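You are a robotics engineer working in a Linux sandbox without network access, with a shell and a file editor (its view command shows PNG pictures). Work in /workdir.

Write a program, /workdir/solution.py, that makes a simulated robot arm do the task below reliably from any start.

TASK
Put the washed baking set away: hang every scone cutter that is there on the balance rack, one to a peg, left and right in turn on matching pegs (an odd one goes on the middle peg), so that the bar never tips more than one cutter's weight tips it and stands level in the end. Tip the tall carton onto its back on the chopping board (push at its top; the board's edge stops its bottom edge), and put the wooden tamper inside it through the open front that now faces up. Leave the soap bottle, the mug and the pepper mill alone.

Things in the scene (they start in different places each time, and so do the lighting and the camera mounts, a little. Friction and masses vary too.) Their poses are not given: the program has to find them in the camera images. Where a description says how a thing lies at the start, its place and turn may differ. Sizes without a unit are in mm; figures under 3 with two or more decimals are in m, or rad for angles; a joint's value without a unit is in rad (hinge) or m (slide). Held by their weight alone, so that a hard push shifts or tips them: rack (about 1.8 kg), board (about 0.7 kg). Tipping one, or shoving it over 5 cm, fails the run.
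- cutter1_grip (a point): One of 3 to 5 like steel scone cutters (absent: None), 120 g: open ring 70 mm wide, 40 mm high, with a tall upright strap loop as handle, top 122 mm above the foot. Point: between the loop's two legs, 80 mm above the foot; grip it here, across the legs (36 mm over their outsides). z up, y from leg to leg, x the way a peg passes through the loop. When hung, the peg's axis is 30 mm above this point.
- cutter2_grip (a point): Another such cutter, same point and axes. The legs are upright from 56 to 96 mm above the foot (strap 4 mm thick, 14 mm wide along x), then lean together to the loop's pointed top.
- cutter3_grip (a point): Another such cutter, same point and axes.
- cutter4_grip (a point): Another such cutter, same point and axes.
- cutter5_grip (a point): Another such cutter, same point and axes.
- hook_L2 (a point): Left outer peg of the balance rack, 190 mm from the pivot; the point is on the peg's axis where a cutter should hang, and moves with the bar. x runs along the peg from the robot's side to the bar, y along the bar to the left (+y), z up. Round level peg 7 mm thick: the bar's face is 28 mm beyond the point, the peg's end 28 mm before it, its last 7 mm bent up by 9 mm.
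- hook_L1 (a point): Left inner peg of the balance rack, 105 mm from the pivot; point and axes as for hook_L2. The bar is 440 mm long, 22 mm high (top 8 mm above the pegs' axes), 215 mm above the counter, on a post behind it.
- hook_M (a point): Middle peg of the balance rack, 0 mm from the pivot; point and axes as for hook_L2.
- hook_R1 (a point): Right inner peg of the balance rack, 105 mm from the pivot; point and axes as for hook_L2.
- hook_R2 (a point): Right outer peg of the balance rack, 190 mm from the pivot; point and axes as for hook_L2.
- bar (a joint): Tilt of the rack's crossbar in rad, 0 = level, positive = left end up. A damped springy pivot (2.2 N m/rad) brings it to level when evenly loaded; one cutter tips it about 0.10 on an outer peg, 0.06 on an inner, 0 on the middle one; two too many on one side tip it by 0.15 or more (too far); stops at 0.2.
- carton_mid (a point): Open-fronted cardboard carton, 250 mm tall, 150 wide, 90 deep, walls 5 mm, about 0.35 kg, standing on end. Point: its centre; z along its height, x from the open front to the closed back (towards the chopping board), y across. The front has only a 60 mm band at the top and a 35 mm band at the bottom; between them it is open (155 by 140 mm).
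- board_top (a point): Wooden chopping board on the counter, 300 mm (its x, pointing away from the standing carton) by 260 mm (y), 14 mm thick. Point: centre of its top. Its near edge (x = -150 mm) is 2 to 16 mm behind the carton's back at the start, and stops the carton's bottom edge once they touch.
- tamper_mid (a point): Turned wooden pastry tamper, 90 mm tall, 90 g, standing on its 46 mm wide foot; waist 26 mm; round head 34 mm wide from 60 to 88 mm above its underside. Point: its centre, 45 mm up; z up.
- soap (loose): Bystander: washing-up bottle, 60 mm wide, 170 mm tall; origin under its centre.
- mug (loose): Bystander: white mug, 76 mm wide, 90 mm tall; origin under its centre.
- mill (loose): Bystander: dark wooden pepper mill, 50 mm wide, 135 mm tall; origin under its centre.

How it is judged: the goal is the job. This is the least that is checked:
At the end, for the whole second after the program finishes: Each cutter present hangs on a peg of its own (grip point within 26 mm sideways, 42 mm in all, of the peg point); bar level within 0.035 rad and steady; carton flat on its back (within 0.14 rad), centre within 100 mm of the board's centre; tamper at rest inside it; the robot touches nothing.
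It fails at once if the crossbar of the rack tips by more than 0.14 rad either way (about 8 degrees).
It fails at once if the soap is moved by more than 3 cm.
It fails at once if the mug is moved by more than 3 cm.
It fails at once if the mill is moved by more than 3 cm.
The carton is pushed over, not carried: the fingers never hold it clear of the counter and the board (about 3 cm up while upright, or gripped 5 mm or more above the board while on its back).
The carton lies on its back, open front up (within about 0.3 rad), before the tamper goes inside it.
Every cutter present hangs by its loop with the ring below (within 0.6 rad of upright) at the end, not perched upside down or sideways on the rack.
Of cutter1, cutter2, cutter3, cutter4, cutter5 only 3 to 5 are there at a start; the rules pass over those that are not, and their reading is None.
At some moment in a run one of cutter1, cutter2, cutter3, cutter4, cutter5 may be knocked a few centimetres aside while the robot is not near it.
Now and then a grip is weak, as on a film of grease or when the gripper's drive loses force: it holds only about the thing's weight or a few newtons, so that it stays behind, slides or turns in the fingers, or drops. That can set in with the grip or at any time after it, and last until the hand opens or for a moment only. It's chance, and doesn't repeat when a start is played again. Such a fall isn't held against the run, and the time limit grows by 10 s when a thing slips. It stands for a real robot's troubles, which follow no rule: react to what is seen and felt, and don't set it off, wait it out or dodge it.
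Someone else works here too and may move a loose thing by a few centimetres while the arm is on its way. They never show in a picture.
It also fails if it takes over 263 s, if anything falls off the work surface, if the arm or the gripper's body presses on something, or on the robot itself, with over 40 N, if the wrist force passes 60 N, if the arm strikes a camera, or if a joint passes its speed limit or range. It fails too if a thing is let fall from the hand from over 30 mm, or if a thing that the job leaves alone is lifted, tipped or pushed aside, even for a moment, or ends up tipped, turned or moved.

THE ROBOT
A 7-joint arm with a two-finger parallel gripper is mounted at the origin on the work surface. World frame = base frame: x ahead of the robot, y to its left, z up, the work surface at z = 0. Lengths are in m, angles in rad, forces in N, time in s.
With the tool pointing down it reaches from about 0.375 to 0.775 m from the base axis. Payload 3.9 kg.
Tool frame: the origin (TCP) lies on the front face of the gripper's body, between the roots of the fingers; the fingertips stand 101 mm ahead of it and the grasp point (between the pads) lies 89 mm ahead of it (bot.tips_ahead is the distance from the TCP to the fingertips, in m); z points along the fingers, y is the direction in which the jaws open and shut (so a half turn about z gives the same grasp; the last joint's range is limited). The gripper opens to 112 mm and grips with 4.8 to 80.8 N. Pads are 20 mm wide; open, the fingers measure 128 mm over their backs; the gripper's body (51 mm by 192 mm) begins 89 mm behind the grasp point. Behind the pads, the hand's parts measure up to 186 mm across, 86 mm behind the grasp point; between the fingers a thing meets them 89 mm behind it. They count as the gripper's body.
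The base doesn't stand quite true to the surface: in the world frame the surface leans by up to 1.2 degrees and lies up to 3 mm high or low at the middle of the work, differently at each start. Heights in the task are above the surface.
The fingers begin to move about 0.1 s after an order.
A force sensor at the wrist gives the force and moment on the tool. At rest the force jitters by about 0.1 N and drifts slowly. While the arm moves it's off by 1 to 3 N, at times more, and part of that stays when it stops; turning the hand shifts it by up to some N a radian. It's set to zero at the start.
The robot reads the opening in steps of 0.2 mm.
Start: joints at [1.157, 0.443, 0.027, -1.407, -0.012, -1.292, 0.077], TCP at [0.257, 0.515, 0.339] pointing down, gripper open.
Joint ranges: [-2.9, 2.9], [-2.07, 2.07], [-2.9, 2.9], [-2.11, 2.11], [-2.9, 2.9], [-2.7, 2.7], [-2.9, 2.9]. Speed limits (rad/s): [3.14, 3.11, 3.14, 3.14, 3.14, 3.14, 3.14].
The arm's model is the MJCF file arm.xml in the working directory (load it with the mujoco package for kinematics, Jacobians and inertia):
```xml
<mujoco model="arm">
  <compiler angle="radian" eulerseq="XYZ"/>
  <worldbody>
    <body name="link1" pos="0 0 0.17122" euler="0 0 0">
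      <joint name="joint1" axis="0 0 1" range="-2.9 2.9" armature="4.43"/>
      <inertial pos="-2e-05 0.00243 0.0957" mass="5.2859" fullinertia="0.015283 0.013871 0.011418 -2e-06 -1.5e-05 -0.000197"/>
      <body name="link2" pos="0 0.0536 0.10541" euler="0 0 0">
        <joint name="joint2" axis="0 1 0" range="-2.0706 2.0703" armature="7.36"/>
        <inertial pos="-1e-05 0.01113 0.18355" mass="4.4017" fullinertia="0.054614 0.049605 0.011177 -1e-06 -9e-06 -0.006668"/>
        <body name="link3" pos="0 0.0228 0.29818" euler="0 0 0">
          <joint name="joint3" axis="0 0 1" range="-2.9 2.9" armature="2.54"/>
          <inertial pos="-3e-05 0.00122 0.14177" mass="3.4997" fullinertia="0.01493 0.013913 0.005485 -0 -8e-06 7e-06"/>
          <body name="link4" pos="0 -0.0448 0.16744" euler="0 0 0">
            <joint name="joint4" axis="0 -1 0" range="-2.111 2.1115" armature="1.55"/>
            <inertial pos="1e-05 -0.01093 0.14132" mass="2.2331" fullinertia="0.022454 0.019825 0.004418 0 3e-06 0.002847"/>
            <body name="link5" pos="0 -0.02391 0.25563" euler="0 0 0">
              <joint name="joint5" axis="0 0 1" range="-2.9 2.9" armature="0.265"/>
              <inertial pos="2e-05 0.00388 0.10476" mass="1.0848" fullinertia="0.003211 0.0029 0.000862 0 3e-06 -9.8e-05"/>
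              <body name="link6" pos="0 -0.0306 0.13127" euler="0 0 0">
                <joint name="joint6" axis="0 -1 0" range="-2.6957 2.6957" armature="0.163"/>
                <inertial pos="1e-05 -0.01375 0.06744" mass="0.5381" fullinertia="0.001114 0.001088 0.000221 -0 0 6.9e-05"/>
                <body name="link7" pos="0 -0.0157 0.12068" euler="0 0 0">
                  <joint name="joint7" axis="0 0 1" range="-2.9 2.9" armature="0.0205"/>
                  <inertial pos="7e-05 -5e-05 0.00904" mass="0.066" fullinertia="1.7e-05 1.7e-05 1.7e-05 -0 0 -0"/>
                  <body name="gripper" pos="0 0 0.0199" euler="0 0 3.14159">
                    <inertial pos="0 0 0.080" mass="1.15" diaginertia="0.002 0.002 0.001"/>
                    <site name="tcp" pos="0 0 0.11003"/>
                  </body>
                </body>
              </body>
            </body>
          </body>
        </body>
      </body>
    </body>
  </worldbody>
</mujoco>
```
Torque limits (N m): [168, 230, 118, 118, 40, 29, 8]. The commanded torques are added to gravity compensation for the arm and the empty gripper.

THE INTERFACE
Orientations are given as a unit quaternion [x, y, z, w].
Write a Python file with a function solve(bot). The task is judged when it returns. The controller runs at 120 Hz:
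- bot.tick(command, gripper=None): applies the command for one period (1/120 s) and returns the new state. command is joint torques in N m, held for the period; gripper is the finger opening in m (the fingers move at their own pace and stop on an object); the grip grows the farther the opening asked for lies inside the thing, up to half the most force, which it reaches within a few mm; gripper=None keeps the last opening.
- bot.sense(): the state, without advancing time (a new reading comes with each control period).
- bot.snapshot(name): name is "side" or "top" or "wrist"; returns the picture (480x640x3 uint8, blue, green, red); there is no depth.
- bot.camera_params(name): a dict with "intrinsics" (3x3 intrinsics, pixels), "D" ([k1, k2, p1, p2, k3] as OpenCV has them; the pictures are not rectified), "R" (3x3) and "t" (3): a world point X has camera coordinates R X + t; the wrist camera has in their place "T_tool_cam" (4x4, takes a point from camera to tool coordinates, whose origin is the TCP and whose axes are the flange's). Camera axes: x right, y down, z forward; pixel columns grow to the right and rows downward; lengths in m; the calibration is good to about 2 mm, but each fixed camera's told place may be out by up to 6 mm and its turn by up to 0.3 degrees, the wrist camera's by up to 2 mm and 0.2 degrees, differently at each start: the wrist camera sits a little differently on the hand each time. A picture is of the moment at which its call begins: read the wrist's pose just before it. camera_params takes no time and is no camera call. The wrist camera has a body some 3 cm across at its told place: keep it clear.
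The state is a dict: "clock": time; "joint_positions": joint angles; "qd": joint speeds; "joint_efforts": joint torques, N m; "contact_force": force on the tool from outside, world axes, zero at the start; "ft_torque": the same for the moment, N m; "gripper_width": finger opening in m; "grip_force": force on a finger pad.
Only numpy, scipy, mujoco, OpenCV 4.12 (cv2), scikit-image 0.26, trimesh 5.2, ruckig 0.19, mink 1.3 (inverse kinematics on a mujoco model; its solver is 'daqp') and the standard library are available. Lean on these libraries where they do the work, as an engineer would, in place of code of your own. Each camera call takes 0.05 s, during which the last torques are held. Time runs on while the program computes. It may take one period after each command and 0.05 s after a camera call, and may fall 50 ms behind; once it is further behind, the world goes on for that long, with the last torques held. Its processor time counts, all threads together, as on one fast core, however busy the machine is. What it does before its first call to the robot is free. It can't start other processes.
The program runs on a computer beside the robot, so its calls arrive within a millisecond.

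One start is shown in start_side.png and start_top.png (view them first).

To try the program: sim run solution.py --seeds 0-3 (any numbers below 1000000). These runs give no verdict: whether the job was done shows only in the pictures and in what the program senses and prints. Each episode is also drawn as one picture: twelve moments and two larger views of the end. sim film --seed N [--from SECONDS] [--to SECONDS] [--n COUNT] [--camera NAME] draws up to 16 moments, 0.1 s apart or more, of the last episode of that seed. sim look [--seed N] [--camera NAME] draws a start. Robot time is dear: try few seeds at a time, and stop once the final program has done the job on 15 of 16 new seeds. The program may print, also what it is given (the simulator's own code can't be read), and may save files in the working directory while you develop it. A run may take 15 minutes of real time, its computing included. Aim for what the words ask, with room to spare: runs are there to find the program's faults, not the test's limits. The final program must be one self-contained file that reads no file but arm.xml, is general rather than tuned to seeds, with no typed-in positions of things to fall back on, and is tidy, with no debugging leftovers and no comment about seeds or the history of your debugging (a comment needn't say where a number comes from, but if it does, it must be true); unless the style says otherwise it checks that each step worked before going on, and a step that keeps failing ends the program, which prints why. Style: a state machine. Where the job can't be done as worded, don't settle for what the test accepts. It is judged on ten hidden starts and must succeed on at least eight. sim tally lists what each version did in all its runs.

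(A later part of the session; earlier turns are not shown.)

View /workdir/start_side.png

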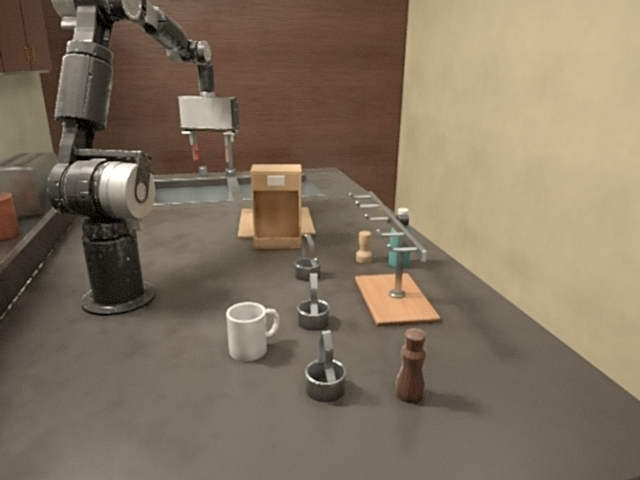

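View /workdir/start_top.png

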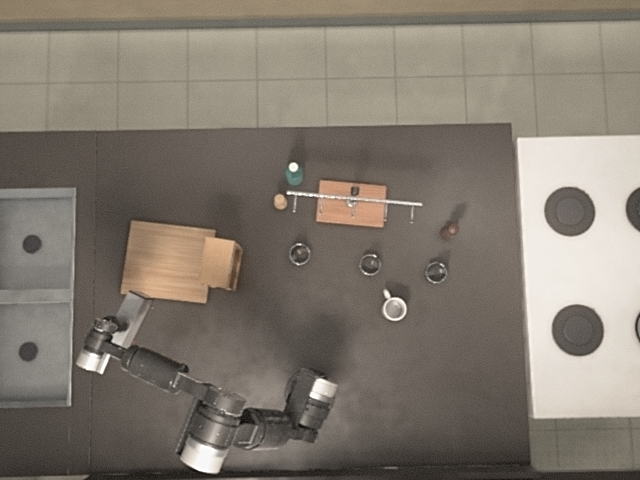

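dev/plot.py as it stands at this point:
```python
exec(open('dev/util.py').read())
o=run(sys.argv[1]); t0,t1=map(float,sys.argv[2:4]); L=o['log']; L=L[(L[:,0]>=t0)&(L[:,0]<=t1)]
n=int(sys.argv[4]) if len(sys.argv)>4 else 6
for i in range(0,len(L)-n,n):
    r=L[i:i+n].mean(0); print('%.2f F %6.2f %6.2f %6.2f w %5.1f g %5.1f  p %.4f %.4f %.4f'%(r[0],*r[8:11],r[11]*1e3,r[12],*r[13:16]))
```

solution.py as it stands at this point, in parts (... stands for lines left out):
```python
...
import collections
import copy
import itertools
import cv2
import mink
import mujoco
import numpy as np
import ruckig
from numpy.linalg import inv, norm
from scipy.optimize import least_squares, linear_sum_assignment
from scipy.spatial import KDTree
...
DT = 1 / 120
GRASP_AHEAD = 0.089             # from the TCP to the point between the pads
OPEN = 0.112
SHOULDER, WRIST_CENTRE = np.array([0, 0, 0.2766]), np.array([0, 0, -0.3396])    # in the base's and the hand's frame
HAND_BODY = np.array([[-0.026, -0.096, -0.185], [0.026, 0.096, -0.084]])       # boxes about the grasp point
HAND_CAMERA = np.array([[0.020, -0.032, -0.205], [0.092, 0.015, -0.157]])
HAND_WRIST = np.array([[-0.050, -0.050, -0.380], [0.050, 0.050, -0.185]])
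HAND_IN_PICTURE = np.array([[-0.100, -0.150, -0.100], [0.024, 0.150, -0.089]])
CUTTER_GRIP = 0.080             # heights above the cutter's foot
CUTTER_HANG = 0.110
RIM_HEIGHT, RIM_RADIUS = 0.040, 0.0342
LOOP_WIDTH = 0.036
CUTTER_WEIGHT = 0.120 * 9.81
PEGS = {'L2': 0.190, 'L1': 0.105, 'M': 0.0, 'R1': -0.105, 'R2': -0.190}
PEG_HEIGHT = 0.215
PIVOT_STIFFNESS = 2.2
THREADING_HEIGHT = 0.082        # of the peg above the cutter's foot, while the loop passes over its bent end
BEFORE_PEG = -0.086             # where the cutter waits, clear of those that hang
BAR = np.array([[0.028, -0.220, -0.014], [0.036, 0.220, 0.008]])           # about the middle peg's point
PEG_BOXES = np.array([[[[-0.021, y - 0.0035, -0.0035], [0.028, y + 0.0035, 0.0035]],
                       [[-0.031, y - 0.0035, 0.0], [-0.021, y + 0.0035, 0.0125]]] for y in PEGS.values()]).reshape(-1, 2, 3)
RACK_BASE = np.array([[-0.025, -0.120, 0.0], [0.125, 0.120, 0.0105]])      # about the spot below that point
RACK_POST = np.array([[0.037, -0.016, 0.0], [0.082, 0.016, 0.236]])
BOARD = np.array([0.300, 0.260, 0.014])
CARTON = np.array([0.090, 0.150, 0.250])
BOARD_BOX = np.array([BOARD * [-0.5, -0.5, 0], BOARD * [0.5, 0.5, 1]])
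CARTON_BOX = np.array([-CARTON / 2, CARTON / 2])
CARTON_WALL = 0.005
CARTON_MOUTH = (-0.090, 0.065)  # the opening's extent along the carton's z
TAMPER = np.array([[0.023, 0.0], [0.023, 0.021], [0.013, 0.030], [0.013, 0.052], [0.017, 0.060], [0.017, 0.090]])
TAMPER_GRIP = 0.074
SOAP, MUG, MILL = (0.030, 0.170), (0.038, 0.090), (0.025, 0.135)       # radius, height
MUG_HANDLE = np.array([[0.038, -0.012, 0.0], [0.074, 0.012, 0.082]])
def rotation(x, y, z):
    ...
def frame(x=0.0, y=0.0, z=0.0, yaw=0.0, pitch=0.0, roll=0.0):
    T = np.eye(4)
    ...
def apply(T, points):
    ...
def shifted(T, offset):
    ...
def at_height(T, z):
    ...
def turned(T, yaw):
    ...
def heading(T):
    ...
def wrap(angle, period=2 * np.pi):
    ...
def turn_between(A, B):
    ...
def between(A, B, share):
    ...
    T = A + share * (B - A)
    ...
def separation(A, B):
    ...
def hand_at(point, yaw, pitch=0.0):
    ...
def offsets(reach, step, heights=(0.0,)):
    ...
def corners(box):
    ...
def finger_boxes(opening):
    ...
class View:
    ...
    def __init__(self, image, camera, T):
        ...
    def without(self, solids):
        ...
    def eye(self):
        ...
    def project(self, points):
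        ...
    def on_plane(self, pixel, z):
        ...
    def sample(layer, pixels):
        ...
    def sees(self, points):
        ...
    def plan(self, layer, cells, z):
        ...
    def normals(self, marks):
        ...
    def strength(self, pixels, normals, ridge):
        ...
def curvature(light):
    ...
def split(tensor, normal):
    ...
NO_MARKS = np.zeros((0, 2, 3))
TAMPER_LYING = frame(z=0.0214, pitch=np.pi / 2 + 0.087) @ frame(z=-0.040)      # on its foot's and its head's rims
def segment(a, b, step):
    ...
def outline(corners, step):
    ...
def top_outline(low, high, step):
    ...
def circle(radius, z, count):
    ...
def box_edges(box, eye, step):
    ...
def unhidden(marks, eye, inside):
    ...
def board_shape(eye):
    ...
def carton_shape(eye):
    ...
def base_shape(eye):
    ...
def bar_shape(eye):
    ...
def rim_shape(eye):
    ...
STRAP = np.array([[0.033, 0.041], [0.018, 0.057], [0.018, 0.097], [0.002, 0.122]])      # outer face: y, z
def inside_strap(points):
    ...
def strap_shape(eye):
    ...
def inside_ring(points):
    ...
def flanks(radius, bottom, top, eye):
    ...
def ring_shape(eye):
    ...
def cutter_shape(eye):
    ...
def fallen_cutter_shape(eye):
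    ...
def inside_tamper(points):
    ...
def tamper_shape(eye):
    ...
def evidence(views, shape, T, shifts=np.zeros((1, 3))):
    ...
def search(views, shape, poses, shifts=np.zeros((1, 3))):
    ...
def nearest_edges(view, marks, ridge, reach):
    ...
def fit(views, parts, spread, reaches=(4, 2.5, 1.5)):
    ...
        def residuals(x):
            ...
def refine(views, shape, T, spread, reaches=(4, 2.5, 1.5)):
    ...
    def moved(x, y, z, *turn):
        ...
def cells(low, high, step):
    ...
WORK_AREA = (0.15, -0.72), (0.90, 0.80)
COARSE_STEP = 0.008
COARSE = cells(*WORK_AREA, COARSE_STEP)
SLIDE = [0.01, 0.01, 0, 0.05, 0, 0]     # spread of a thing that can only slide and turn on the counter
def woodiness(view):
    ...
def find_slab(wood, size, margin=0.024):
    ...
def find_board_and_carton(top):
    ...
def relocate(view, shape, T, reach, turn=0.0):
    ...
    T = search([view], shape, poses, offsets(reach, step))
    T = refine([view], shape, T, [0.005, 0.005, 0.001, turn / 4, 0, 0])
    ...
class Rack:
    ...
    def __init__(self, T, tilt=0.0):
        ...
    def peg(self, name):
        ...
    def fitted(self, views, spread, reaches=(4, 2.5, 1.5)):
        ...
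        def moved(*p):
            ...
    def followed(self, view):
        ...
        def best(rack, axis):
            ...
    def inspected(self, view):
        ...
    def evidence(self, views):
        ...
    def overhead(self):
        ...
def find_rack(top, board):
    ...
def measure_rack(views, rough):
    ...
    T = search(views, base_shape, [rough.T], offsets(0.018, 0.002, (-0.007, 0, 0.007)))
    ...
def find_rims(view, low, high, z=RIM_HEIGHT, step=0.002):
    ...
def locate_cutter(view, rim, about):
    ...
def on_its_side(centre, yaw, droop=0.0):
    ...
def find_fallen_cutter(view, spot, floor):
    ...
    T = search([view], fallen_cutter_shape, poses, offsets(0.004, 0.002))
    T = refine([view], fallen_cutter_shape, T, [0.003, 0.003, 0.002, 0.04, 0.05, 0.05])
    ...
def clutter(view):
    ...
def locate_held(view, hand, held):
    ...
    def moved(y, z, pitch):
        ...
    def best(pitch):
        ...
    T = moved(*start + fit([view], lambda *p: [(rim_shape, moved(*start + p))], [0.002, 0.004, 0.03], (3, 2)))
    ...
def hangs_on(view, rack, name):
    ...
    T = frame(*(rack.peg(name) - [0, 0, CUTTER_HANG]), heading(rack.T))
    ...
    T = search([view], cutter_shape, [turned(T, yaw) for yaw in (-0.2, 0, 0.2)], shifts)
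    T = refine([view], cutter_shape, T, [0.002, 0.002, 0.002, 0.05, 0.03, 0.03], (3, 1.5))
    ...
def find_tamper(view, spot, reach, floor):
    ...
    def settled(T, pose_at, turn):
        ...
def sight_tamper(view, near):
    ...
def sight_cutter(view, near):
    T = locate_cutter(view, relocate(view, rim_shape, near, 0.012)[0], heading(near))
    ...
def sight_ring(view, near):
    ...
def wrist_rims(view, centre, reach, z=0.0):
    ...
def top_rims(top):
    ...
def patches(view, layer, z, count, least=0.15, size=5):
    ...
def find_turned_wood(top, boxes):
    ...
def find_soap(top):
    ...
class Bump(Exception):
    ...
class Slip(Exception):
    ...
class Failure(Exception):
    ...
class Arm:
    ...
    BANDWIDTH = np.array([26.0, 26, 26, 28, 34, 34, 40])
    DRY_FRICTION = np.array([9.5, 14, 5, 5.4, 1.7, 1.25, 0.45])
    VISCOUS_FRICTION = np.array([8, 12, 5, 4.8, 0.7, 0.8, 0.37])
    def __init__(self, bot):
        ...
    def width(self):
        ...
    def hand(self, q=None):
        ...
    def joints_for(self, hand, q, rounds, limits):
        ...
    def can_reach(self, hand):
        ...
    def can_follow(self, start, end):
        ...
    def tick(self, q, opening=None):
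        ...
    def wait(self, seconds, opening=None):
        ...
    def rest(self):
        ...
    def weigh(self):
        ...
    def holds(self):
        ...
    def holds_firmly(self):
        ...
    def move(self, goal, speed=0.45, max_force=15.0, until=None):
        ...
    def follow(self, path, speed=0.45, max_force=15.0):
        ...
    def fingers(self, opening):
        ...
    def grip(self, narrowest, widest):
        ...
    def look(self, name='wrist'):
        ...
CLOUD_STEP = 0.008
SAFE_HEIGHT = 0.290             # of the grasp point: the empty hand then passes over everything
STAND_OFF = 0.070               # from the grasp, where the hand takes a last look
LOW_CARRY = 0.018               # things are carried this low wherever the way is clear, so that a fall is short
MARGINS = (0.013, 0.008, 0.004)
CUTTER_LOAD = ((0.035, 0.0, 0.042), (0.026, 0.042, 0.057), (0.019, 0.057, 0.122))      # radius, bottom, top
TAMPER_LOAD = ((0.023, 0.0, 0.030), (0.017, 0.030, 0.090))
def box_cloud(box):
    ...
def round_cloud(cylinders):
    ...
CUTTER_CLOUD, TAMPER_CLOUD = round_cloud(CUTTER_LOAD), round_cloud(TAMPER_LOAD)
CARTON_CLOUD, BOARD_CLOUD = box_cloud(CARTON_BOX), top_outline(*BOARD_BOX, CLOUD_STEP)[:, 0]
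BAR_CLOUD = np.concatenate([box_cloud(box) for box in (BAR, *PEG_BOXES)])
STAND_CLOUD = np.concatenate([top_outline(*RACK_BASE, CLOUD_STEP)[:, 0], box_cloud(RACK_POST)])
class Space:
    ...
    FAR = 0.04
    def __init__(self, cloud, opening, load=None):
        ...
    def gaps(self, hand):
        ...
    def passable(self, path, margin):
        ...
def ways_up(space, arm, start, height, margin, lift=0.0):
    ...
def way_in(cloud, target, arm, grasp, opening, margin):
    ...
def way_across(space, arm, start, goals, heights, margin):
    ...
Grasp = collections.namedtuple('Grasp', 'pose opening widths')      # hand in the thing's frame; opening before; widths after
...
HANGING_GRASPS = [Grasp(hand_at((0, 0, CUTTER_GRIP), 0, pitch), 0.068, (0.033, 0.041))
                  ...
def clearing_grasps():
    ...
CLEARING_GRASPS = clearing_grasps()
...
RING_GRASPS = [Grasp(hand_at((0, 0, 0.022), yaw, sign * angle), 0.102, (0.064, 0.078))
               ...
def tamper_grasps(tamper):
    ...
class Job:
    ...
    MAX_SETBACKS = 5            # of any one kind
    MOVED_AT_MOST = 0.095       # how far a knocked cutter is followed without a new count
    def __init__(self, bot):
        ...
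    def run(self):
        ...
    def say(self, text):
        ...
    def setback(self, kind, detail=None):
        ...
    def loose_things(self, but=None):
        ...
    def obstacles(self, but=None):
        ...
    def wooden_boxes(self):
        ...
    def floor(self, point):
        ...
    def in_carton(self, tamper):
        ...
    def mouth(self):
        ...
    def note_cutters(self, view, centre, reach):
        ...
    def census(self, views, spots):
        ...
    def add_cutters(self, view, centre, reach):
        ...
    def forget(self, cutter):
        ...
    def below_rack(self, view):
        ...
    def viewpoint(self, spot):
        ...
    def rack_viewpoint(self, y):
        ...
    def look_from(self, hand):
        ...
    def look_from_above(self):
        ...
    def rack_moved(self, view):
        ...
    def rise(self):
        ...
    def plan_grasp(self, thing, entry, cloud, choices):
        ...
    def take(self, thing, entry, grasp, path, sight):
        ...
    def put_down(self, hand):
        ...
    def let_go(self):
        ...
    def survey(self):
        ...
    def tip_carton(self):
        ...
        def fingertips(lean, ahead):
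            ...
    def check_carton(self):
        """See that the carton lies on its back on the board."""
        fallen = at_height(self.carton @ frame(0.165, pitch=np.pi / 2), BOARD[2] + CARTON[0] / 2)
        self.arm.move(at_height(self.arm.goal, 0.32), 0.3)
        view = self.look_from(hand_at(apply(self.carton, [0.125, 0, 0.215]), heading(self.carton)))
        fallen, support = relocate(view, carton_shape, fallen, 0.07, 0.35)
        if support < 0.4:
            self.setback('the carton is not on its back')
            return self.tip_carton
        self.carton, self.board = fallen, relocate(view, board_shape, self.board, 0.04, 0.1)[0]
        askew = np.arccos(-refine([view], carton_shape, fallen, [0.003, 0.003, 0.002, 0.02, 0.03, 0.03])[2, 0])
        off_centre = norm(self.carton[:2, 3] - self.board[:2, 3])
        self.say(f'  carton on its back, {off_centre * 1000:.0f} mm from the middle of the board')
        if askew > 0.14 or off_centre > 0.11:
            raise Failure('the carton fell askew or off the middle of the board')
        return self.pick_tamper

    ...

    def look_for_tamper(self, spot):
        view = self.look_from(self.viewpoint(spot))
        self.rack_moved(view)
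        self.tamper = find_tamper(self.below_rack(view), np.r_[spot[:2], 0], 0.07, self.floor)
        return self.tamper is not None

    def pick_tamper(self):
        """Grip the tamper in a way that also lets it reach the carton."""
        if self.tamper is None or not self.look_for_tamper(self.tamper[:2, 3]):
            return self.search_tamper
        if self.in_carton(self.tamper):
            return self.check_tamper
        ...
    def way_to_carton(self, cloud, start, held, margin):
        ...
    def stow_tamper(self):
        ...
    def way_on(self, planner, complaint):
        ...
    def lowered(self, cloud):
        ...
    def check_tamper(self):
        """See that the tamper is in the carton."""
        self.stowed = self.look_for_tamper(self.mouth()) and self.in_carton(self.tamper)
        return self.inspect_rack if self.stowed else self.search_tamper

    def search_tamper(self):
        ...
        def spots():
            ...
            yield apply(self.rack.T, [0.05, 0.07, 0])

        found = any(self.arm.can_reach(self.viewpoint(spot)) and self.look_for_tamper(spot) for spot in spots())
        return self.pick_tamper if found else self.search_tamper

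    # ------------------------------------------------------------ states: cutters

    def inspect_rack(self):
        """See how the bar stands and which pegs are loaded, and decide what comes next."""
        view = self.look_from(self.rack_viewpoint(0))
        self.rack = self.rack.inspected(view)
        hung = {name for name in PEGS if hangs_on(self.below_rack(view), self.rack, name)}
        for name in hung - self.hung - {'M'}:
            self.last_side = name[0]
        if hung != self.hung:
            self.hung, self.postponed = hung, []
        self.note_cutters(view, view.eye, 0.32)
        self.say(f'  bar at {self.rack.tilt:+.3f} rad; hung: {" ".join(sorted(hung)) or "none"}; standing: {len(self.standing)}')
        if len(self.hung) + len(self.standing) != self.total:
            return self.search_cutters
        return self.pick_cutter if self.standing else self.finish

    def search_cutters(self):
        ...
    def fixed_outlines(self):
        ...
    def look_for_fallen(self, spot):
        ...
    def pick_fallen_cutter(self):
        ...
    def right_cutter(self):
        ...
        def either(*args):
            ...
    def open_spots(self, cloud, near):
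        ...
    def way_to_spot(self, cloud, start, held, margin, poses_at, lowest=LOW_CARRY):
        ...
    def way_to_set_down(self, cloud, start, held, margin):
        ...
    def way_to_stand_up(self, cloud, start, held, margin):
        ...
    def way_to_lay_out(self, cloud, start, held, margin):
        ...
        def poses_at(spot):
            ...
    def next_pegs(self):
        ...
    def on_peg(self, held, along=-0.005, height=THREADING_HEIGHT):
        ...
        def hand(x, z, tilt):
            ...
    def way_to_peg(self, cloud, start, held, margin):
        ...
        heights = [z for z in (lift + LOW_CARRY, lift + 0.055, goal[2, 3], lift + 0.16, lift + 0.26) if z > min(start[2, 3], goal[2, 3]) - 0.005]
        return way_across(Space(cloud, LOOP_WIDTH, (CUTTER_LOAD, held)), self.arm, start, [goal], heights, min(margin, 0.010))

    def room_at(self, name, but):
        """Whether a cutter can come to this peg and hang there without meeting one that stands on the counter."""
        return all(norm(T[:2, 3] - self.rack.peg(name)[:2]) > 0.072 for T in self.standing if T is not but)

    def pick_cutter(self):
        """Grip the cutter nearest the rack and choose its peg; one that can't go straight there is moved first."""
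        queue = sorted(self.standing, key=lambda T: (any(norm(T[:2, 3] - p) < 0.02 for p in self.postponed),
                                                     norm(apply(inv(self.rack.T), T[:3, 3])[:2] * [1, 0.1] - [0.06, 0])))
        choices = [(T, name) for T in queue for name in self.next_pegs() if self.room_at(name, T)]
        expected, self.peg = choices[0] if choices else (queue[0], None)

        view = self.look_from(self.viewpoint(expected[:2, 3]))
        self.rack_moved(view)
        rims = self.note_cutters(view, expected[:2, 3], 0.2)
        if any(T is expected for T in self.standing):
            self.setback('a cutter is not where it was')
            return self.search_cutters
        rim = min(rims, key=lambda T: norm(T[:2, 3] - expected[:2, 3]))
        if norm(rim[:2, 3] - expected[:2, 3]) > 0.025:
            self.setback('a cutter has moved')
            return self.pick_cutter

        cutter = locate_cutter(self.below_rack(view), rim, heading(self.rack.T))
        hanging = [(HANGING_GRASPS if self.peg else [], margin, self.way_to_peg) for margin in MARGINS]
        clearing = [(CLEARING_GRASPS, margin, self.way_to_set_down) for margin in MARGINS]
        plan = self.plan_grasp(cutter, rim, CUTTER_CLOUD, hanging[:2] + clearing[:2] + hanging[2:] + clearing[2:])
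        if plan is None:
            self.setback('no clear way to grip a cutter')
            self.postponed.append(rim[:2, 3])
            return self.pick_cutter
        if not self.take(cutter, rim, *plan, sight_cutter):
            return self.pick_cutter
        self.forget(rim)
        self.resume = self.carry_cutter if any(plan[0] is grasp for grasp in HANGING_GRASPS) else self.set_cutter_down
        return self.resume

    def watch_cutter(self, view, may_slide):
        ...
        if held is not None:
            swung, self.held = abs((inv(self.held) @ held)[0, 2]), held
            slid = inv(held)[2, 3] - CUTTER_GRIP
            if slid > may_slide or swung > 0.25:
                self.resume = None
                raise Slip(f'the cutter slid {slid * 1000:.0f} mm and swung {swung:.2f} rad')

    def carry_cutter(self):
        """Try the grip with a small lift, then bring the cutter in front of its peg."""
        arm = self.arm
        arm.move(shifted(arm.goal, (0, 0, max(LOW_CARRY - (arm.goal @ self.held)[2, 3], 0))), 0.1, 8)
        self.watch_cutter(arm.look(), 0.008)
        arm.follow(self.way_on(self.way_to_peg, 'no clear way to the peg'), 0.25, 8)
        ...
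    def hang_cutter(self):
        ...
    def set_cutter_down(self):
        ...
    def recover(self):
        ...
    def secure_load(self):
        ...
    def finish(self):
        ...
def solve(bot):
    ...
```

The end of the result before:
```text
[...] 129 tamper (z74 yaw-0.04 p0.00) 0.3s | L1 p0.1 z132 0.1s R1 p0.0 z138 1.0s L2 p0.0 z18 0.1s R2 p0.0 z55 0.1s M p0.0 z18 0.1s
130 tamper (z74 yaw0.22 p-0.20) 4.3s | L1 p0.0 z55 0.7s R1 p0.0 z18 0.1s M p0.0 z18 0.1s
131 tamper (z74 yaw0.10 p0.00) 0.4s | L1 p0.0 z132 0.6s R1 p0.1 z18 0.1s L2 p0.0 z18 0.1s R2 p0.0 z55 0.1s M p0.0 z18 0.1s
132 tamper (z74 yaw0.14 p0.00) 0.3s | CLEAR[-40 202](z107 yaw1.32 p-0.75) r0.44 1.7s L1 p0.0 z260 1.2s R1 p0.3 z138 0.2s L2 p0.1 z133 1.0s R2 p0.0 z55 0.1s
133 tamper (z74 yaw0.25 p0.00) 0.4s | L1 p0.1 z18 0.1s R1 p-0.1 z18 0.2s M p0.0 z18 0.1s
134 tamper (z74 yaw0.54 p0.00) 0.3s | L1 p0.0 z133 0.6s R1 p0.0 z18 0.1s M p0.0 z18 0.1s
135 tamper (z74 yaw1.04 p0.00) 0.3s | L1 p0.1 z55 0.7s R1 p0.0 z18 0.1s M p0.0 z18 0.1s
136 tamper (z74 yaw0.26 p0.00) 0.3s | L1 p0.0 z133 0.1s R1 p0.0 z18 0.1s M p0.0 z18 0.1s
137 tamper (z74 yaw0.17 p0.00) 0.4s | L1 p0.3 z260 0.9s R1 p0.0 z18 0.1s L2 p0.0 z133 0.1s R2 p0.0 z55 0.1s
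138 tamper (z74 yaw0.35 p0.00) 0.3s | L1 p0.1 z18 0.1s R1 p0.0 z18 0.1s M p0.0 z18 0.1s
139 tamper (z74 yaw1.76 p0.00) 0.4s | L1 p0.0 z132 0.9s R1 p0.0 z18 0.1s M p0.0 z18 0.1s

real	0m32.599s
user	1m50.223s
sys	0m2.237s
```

```bash
cd /workdir; cat > dev/mc2.py <<'E'
import sys; A=sys.argv[1:]; sys.argv=sys.argv[:1]
exec(open('dev/mc.py').read())
for s in range(int(A[0]),int(A[1])):
  for rep in range(2):
    rng=np.random.default_rng(s*10+rep); j=job(s); tam=j.tamper; j.tamper=None
    j.standing.sort(key=lambda T:-apply(inv(j.rack.T),T[:3,3])[0]); n=rng.integers(len(j.standing)); j.standing=j.standing[n+1:]; j.hung=set(['L1','R1','L2','R2'][:n])
    cl=j.obstacles()
    while 1:
        p=apply(j.rack.T,[rng.normal(-.09,.06),rng.uniform(-.28,.28),0]); T=on_its_side(p,rng.uniform(-3.14,3.14))
        if KDTree(cl).query(apply(T,CUTTER_CLOUD))[0].min()>.003 and not j.floor(p): break
    out='%d %s r%.2f dir%.1f'%(s,(apply(inv(j.rack.T),p)[:2]*1e3).astype(int),norm(p),np.arctan2(T[1,2],T[0,2])-heading(j.rack.T))
    for it in range(3):
        j.fallen=[T]; t=time.process_time()
        choices = [(RING_GRASPS, margin, way) for margins in (MARGINS[:2], MARGINS[2:]) for way in (j.way_to_stand_up, j.way_to_lay_out) for margin in margins]
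        pl=j.plan_grasp(T,T,CUTTER_CLOUD,choices); t=time.process_time()-t
        if pl is None: out+=' FAIL %.1fs'%t; break
        j.fallen=[]; j.arm.goal=pl[1][-1]; j.held=inv(pl[0].pose); t1=time.process_time()
        path=j.way_on(lambda *a: j.way_to_stand_up(*a) or j.way_to_lay_out(*a),''); T=shifted(path[-1]@j.held,(0,0,-.018))
        out+=' b%.1f z%d lean%.2f %.1f+%.1fs'%(np.arccos(-j.held[2,2]),1e3*path[-2][2,3],np.arccos(T[2,2]),t,time.process_time()-t1)
        if T[2,2]>.5: break
    j=job(s); j.tamper=None; cl=j.obstacles()
    while 1:
        p=tam[:3,3]+[*rng.normal(0,.05,2),0]; T=frame(*p,rng.uniform(-3,3))@TAMPER_LYING
        if KDTree(cl).query(apply(T,TAMPER_CLOUD))[0].min()>.003 and not j.floor(p): break
    j.tamper=T;t=time.process_time(); pl=j.plan_grasp(T,T,TAMPER_CLOUD,[(tamper_grasps(T),m,j.way_to_carton) for m in MARGINS])
    print(out,'| tamper',(apply(inv(j.rack.T),p)[:2]*1e3).astype(int),'r%.2f'%norm(p),'ok' if pl else 'FAIL','%.1fs'%(time.process_time()-t),flush=True)
E
time (for i in 100 110 120 130; do python3 dev/mc2.py $i $((i+10)) > mc$i.txt 2>&1 & done; wait); cat mc1?0.txt
cat > dev/t11.py <<'E'
exec(open('dev/util.py').read())
o=run(121)
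for k in range(10,17):
    v=rview(o,k); r=Rack(*o['shots'][k]['rack']); t=time.time(); r2=r.followed(v)
    print(k,sum(evidence([v],s,T,offsets(.002,.001)) for s,T in r.parts).max(),r2 is r,pr(inv(r.T)@r2.T),sum(evidence([v],s,T) for s,T in r2.parts),time.time()-t)
rng=np.random.default_rng(0)
for s in (6,135):
  o=run(s); cnt=0
  for k,S in enumerate(o['shots']):
    if S['n']=='wrist' and S['state'] in('carry_cutter','pick_cutter','pick_tamper','inspect_rack') :
        v=rview(o,k); r=Rack(*S['rack'])
        if S['state']=='inspect_rack':
            r0=r.inspected(v); d=rng.normal(0,.02,2); r1=Rack(r.T@frame(*d,0,.08)).inspected(v); print('   insp',r0.T is r.T,round(r0.tilt,3),pr(inv(r.T)@r1.T)[:4],round(r1.tilt,3)); continue
        vis=v.sees(apply(r.bar,bar_shape(np.array([0,0,1.]))[0][:,0])).mean()
        if vis<.25: continue
        d=rng.normal(0,.018,2); r1=Rack(r.T@frame(*d,0,rng.uniform(-.08,.08)),r.tilt); r2=r1.followed(v)
        print(s,k,S['state'],'vis %.2f stays %.2f'%(vis,sum(evidence([v],s,T,offsets(.002,.001)) for s,T in r.parts).max()),r.followed(v) is r,'| displaced',(d*1e3).round(),'err',pr(inv(r.T)@r2.T)[[0,1,3]])
E
python3 dev/t11.py
```

```text
100 [ -80 -173] r0.63 dir-1.4 b0.9 z53 lean1.57 7.7+1.9s b1.3 z185 lean0.45 1.9+0.9s | tamper [-33 225] r0.61 ok 0.2s
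100 [ -98 -174] r0.61 dir2.2 FAIL 0.2s | tamper [-111  251] r0.54 ok 0.3s
101 [-57 233] r0.59 dir3.1 b1.3 z74 lean0.45 0.6+0.3s | tamper [ 61 251] r0.72 ok 0.9s
101 [ -64 -160] r0.65 dir-2.5 b0.9 z185 lean0.05 1.4+1.2s | tamper [101 353] r0.78 ok 0.3s
102 [-110 -237] r0.61 dir1.2 b1.5 z75 lean0.45 0.4+0.1s | tamper [  7 362] r0.59 ok 0.3s
102 [-173  275] r0.40 dir-2.5 b1.7 z52 lean1.57 0.7+0.4s b0.9 z75 lean0.05 0.5+0.3s | tamper [ 43 272] r0.61 ok 0.2s
103 [-60 175] r0.51 dir0.5 FAIL 0.2s | tamper [233 437] r0.82 ok 0.5s
103 [-70  90] r0.52 dir1.1 b2.3 z53 lean1.57 1.9+1.5s b0.9 z75 lean0.05 0.5+0.5s | tamper [148 300] r0.72 ok 0.3s
104 [-119  118] r0.49 dir0.9 b1.9 z53 lean1.57 1.0+0.5s b0.9 z75 lean0.05 0.5+0.4s | tamper [ 86 167] r0.69 ok 0.3s
104 [-72 214] r0.53 dir-0.6 b1.7 z285 lean1.57 7.5+6.9s b0.9 z75 lean0.05 0.5+0.5s | tamper [117 175] r0.72 ok 1.7s
105 [-77 277] r0.48 dir-2.6 b2.3 z53 lean1.57 1.0+0.8s b1.1 z75 lean0.25 0.3+0.2s | tamper [ 29 296] r0.58 ok 0.2s
105 [  32 -170] r0.70 dir-2.0 FAIL 0.2s | tamper [-18 283] r0.53 ok 0.3s
106 [-223 -226] r0.53 dir-1.0 FAIL 0.2s | tamper [-88 291] r0.53 FAIL 0.1s
106 [-110 -113] r0.55 dir-1.4 b2.3 z53 lean1.57 8.8+4.3s b0.9 z75 lean0.05 0.3+0.3s | tamper [ 41 296] r0.66 ok 0.3s
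107 [-52 240] r0.62 dir1.4 b0.9 z75 lean0.05 0.5+0.5s | tamper [-106  247] r0.57 ok 0.3s
107 [  20 -149] r0.74 dir2.9 FAIL 0.2s | tamper [-59 282] r0.62 ok 1.3s
108 [-154   32] r0.51 dir0.0 b1.3 z75 lean0.45 0.3+0.2s | tamper [-15 327] r0.68 ok 0.3s
108 [-81 -92] r0.61 dir-1.5 FAIL 0.5s | tamper [ 52 274] r0.73 FAIL 0.1s
109 [-154  -93] r0.54 dir1.3 FAIL 25.0s | tamper [-208  288] r0.55 FAIL 0.1s
109 [ -86 -238] r0.65 dir2.2 b1.1 z75 lean0.25 0.7+0.5s | tamper [-86 348] r0.69 ok 0.2s
110 [-180   29] r0.43 dir-1.3 b0.9 z185 lean0.05 1.3+1.2s | tamper [ 26 283] r0.61 ok 0.2s
110 [-151  221] r0.43 dir0.0 FAIL 0.1s | tamper [ 67 319] r0.66 ok 0.2s
111 [-36  11] r0.60 dir-3.0 FAIL 0.3s | tamper [-50 526] r0.65 ok 0.2s
111 [-61 -10] r0.59 dir1.1 FAIL 0.3s | tamper [-25 491] r0.66 ok 0.2s
112 [-137  -15] r0.49 dir-2.3 b1.3 z75 lean0.45 0.4+0.3s | tamper [-65 260] r0.61 ok 0.2s
112 [-53 264] r0.63 dir-0.2 b1.7 z53 lean1.57 0.8+0.4s b1.1 z75 lean0.25 0.6+0.4s | tamper [-122  253] r0.56 ok 0.2s
113 [-96  65] r0.38 dir1.1 b2.3 z285 lean1.57 1.9+1.7s b0.9 z75 lean0.05 0.3+0.3s | tamper [ 83 255] r0.55 ok 0.3s
113 [-73  23] r0.42 dir-2.9 FAIL 0.2s | tamper [174 191] r0.63 ok 0.2s
114 [ -74 -212] r0.65 dir-0.6 FAIL 0.2s | tamper [109 293] r0.60 ok 0.3s
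114 [-147  199] r0.36 dir1.6 b2.1 z185 lean1.57 1.7+1.1s b0.9 z75 lean0.05 1.3+0.2s | tamper [180 330] r0.68 ok 0.2s
115 [-10 259] r0.56 dir0.3 FAIL 0.2s | tamper [200 405] r0.78 ok 0.3s
115 [-96  56] r0.52 dir-0.7 b1.9 z185 lean1.57 1.5+1.0s b0.9 z75 lean0.05 0.8+0.3s | tamper [110 435] r0.70 ok 0.2s
116 [-89 179] r0.54 dir0.9 FAIL 0.2s | tamper [-104  389] r0.57 FAIL 0.1s
116 [-26 181] r0.60 dir-1.2 b2.1 z53 lean1.57 0.9+0.3s b0.9 z75 lean0.05 0.3+0.2s | tamper [ 37 326] r0.69 ok 0.2s
117 [-88 -34] r0.58 dir-1.2 b1.9 z185 lean1.57 2.0+1.4s b0.9 z75 lean0.05 0.2+0.2s | tamper [ 45 240] r0.66 ok 0.9s
117 [-128  105] r0.49 dir-0.1 b1.7 z53 lean1.57 0.5+0.3s b0.9 z75 lean0.05 0.2+0.2s | tamper [104 240] r0.72 ok 0.3s
118 [-141  -69] r0.58 dir0.9 b1.3 z75 lean0.45 0.6+0.6s | tamper [-33 294] r0.66 ok 0.2s
118 [-100 -210] r0.68 dir0.7 b1.7 z53 lean1.57 0.9+0.4s b1.1 z74 lean0.25 0.3+0.2s | tamper [-110  345] r0.59 ok 0.3s
119 [-124  114] r0.57 dir-0.1 b1.7 z53 lean1.57 0.5+0.2s b0.9 z75 lean0.05 0.2+0.2s | tamper [-73 386] r0.71 ok 0.2s
119 [-117 -195] r0.62 dir-0.2 b1.9 z53 lean1.57 0.5+0.2s b1.3 z75 lean0.45 0.3+0.2s | tamper [-63 396] r0.72 ok 0.2s
120 [-136  102] r0.45 dir-2.0 b0.9 z75 lean0.05 0.3+0.3s | tamper [  5 318] r0.60 ok 0.2s
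120 [-128 -139] r0.56 dir-0.6 b1.7 z53 lean1.57 0.6+0.3s b0.9 z75 lean0.05 0.4+0.3s | tamper [ 39 372] r0.65 ok 0.2s
121 [-159   33] r0.38 dir2.6 b1.7 z185 lean1.57 1.1+0.8s b0.9 z75 lean0.05 0.3+0.2s | tamper [124 486] r0.67 ok 0.2s
121 [ -78 -212] r0.60 dir-2.0 b0.9 z75 lean0.05 0.3+0.2s | tamper [200 509] r0.75 ok 0.2s
122 [ -93 -204] r0.65 dir-2.8 FAIL 0.2s | tamper [-106  338] r0.54 ok 0.2s
122 [ -53 -248] r0.71 dir-1.1 FAIL 2.2s | tamper [-49 447] r0.63 ok 0.2s
123 [-114   73] r0.52 dir-3.1 b1.3 z75 lean0.45 0.3+0.3s | tamper [ -6 430] r0.69 FAIL 0.1s
123 [-190   50] r0.45 dir1.2 b0.9 z75 lean0.05 0.2+0.2s | tamper [ 16 293] r0.67 FAIL 1.5s
124 [-169   35] r0.43 dir-2.0 b1.7 z185 lean1.57 0.5+0.7s b0.9 z75 lean0.05 0.4+0.4s | tamper [ 62 466] r0.68 ok 0.2s
124 [-159  -59] r0.49 dir1.4 b0.9 z75 lean0.05 0.2+0.2s | tamper [ 76 415] r0.68 ok 0.2s
125 [-127  -65] r0.59 dir-0.2 b1.7 z53 lean1.57 0.6+0.2s b0.9 z75 lean0.05 0.3+0.2s | tamper [-252  337] r0.52 ok 0.3s
125 [-137    0] r0.56 dir-0.4 b1.7 z53 lean1.57 0.5+0.3s b0.9 z75 lean0.05 0.3+0.2s | tamper [-171  401] r0.62 ok 0.2s
126 [-103  -20] r0.58 dir0.3 b1.7 z53 lean1.57 0.9+0.3s b0.9 z75 lean0.05 0.3+0.2s | tamper [113 389] r0.77 ok 0.2s
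126 [-192  177] r0.44 dir-1.6 b0.9 z75 lean0.05 0.2+0.2s | tamper [ 12 337] r0.66 ok 0.2s
127 [-164   60] r0.46 dir3.0 FAIL 0.2s | tamper [-37 215] r0.54 ok 0.8s
127 [ -37 -144] r0.67 dir-2.6 b1.1 z75 lean0.25 0.6+0.4s | tamper [-60 340] r0.53 ok 0.2s
128 [-174  157] r0.45 dir0.9 b1.3 z75 lean0.45 0.2+0.2s | tamper [-11 260] r0.62 ok 0.3s
128 [-83  29] r0.57 dir3.0 b1.3 z185 lean0.45 1.2+0.9s | tamper [-38 200] r0.59 ok 0.5s
129 [-198  153] r0.36 dir-0.1 b1.3 z75 lean0.45 0.9+0.7s | tamper [ 27 297] r0.56 ok 2.1s
129 [ -4 236] r0.53 dir-0.5 FAIL 0.2s | tamper [119 248] r0.65 ok 0.2s
130 [-147  229] r0.45 dir-2.7 b1.5 z185 lean0.45 1.2+1.1s | tamper [ 38 152] r0.61 FAIL 0.1s
130 [-140  220] r0.45 dir2.1 b0.9 z74 lean0.05 0.7+0.6s | tamper [ 67 188] r0.65 FAIL 0.1s
131 [ -49 -155] r0.69 dir2.5 FAIL 0.2s | tamper [-248  170] r0.46 ok 0.3s
131 [-197  -86] r0.53 dir2.5 b1.3 z75 lean0.45 0.2+0.2s | tamper [-165  211] r0.56 ok 0.2s
132 [-65 167] r0.42 dir1.6 FAIL 0.2s | tamper [ 89 354] r0.56 ok 0.2s
132 [-170  -58] r0.46 dir-3.1 FAIL 0.2s | tamper [-14 261] r0.46 FAIL 11.0s
133 [ -74 -195] r0.64 dir-2.2 b0.9 z75 lean0.05 0.6+0.6s | tamper [ 11 329] r0.62 ok 0.3s
133 [ -97 -160] r0.60 dir2.3 b1.3 z75 lean0.45 0.4+0.4s | tamper [  8 275] r0.60 ok 0.3s
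134 [-152 -126] r0.55 dir-2.4 b0.9 z75 lean0.05 0.5+0.4s | tamper [ 21 287] r0.66 ok 0.3s
134 [-102 -127] r0.59 dir-2.6 b0.9 z75 lean0.05 0.6+0.6s | tamper [ 55 366] r0.71 ok 0.2s
135 [ -51 -260] r0.70 dir1.4 b1.7 z185 lean1.57 1.8+1.1s b0.9 z74 lean0.05 0.4+0.4s | tamper [200 284] r0.64 ok 0.2s
135 [ -17 -164] r0.64 dir-0.4 b2.1 z185 lean1.57 1.6+3.8s b0.9 z75 lean0.05 0.3+0.3s | tamper [268 314] r0.71 ok 0.4s
136 [-148 -198] r0.60 dir2.2 b1.3 z75 lean0.45 0.3+0.2s | tamper [ 53 382] r0.73 ok 0.2s
136 [-114   48] r0.54 dir-1.6 FAIL 7.3s | tamper [  5 319] r0.67 ok 0.3s
137 [ -61 -141] r0.67 dir-2.5 b0.9 z75 lean0.05 0.6+0.6s | tamper [ 58 323] r0.65 ok 0.3s
137 [ -55 -225] r0.73 dir1.1 b1.9 z53 lean1.57 0.7+0.4s b1.1 z75 lean0.25 0.4+0.3s | tamper [ 17 309] r0.61 ok 0.3s
138 [-82 -64] r0.58 dir-2.1 b0.9 z75 lean0.05 0.7+2.4s | tamper [ 57 212] r0.62 ok 0.3s
138 [ 50 182] r0.62 dir-1.2 b2.1 z53 lean1.57 1.2+0.9s b0.9 z75 lean0.05 1.1+3.0s | tamper [ 47 184] r0.61 FAIL 0.1s
139 [-155 -199] r0.58 dir-3.0 b1.1 z75 lean0.25 0.3+0.2s | tamper [-69 267] r0.62 ok 0.3s
139 [-96 -76] r0.58 dir1.1 b1.9 z53 lean1.57 0.9+0.3s b1.3 z75 lean0.45 0.2+0.1s | tamper [ 20 210] r0.69 FAIL 0.1s
10 1.5264273736799674 True [-0.  0.  0.  0.  0.  0.] [1.5264] 0.031264543533325195
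11 1.3769379553015317 True [ 0.  0.  0. -0.  0.  0.] [1.348] 0.01996612548828125
12 0.704072117805481 True [ 0.  0.  0. -0.  0.  0.] [0.5845] 1.0003767013549805
13 1.3714883510883038 True [ 0.  0.  0. -0.  0.  0.] [1.3124] 0.020160198211669922
14 0.31913806452895654 True [ 0.  0.  0. -0.  0.  0.] [0.3042] 0.9869551658630371
15 0.3344542980194092 True [ 0.  0.  0. -0.  0.  0.] [0.3062] 0.9455735683441162
16 0.5054968132278976 False [-0.0148  0.0015  0.     -0.0012  0.      0.    ] [1.3533] 0.9235343933105469
   insp True -0.001 [ 0.0003 -0.0001 -0.0007 -0.0006] -0.003
6 18 pick_cutter vis 0.57 stays 1.42 True | displaced [12.  2.] err [ 0.0001 -0.      0.    ]
6 19 pick_cutter vis 0.26 stays 1.10 True | displaced [ 7. 23.] err [-0.0006 -0.0002  0.0041]
6 22 carry_cutter vis 0.61 stays 1.31 True | displaced [-13. -23.] err [ 0.0002 -0.0002  0.0008]
   insp True -0.054 [-0.0023 -0.0015 -0.0005  0.0234] -0.042
6 27 pick_cutter vis 0.27 stays 1.09 True | displaced [ -4. -22.] err [0.0003 0.     0.0005]
6 31 carry_cutter vis 0.61 stays 1.28 True | displaced [-10.  -6.] err [ 0.     -0.0002 -0.0008]
   insp True -0.0 [ 0.      0.0001 -0.0005 -0.002 ] -0.003
6 40 carry_cutter vis 0.39 stays 1.18 True | displaced [ 25. -12.] err [ 0.     -0.0003 -0.0012]
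   insp True -0.098 [-0.0008 -0.0043 -0.0001  0.0442] -0.003
6 51 carry_cutter vis 0.42 stays 1.14 True | displaced [-13. -17.] err [-0.0001  0.0004 -0.0008]
   insp True 0.005 [ 0.0001  0.0002 -0.0006 -0.0016] 0.004
6 62 carry_cutter vis 0.61 stays 1.17 True | displaced [-4. -3.] err [-0.     -0.     -0.0012]
   insp True 0.006 [-0.      0.0002 -0.0006 -0.0028] 0.002
   insp True -0.003 [ 0.0004 -0.     -0.0011  0.0026] 0.004
135 12 pick_cutter vis 0.41 stays 1.21 True | displaced [14. 27.] err [-0.0005 -0.0001 -0.0053]
135 15 pick_cutter vis 0.26 stays 1.15 True | displaced [27. 24.] err [ 0.0002 -0.0002 -0.0085]
   insp True -0.003 [ 0.0004 -0.0001 -0.0012  0.0045] 0.005
135 22 pick_cutter vis 0.33 stays 1.27 True | displaced [26. 35.] err [-0.0003 -0.0002 -0.0029]
135 26 carry_cutter vis 0.58 stays 1.29 True | displaced [24.  6.] err [-0.0004 -0.0005 -0.0017]
   insp False -0.04 [-0.0001 -0.0002 -0.0001  0.0168] -0.022
135 34 carry_cutter vis 0.60 stays 1.24 True | displaced [-23.   7.] err [-0.0004 -0.0005 -0.0005]
   insp True -0.001 [ 0.      0.0001 -0.0006  0.0005] 0.001
   insp True -0.0 [ 0.0005 -0.0001 -0.001   0.0032] 0.007
135 48 carry_cutter vis 0.39 stays 1.00 True | displaced [-21.  31.] err [-0.0005  0.0015 -0.0022]
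   insp False -0.009 [-0.0002 -0.0027  0.0001  0.0409] -0.013
135 56 carry_cutter vis 0.42 stays 1.10 True | displaced [29. 24.] err [-0.0008 -0.0003  0.0021]
   insp True 0.005 [ 0.0002 -0.0001 -0.0006  0.0008] 0.007

real	1m36.927s
user	3m44.553s
sys	0m0.883s
```

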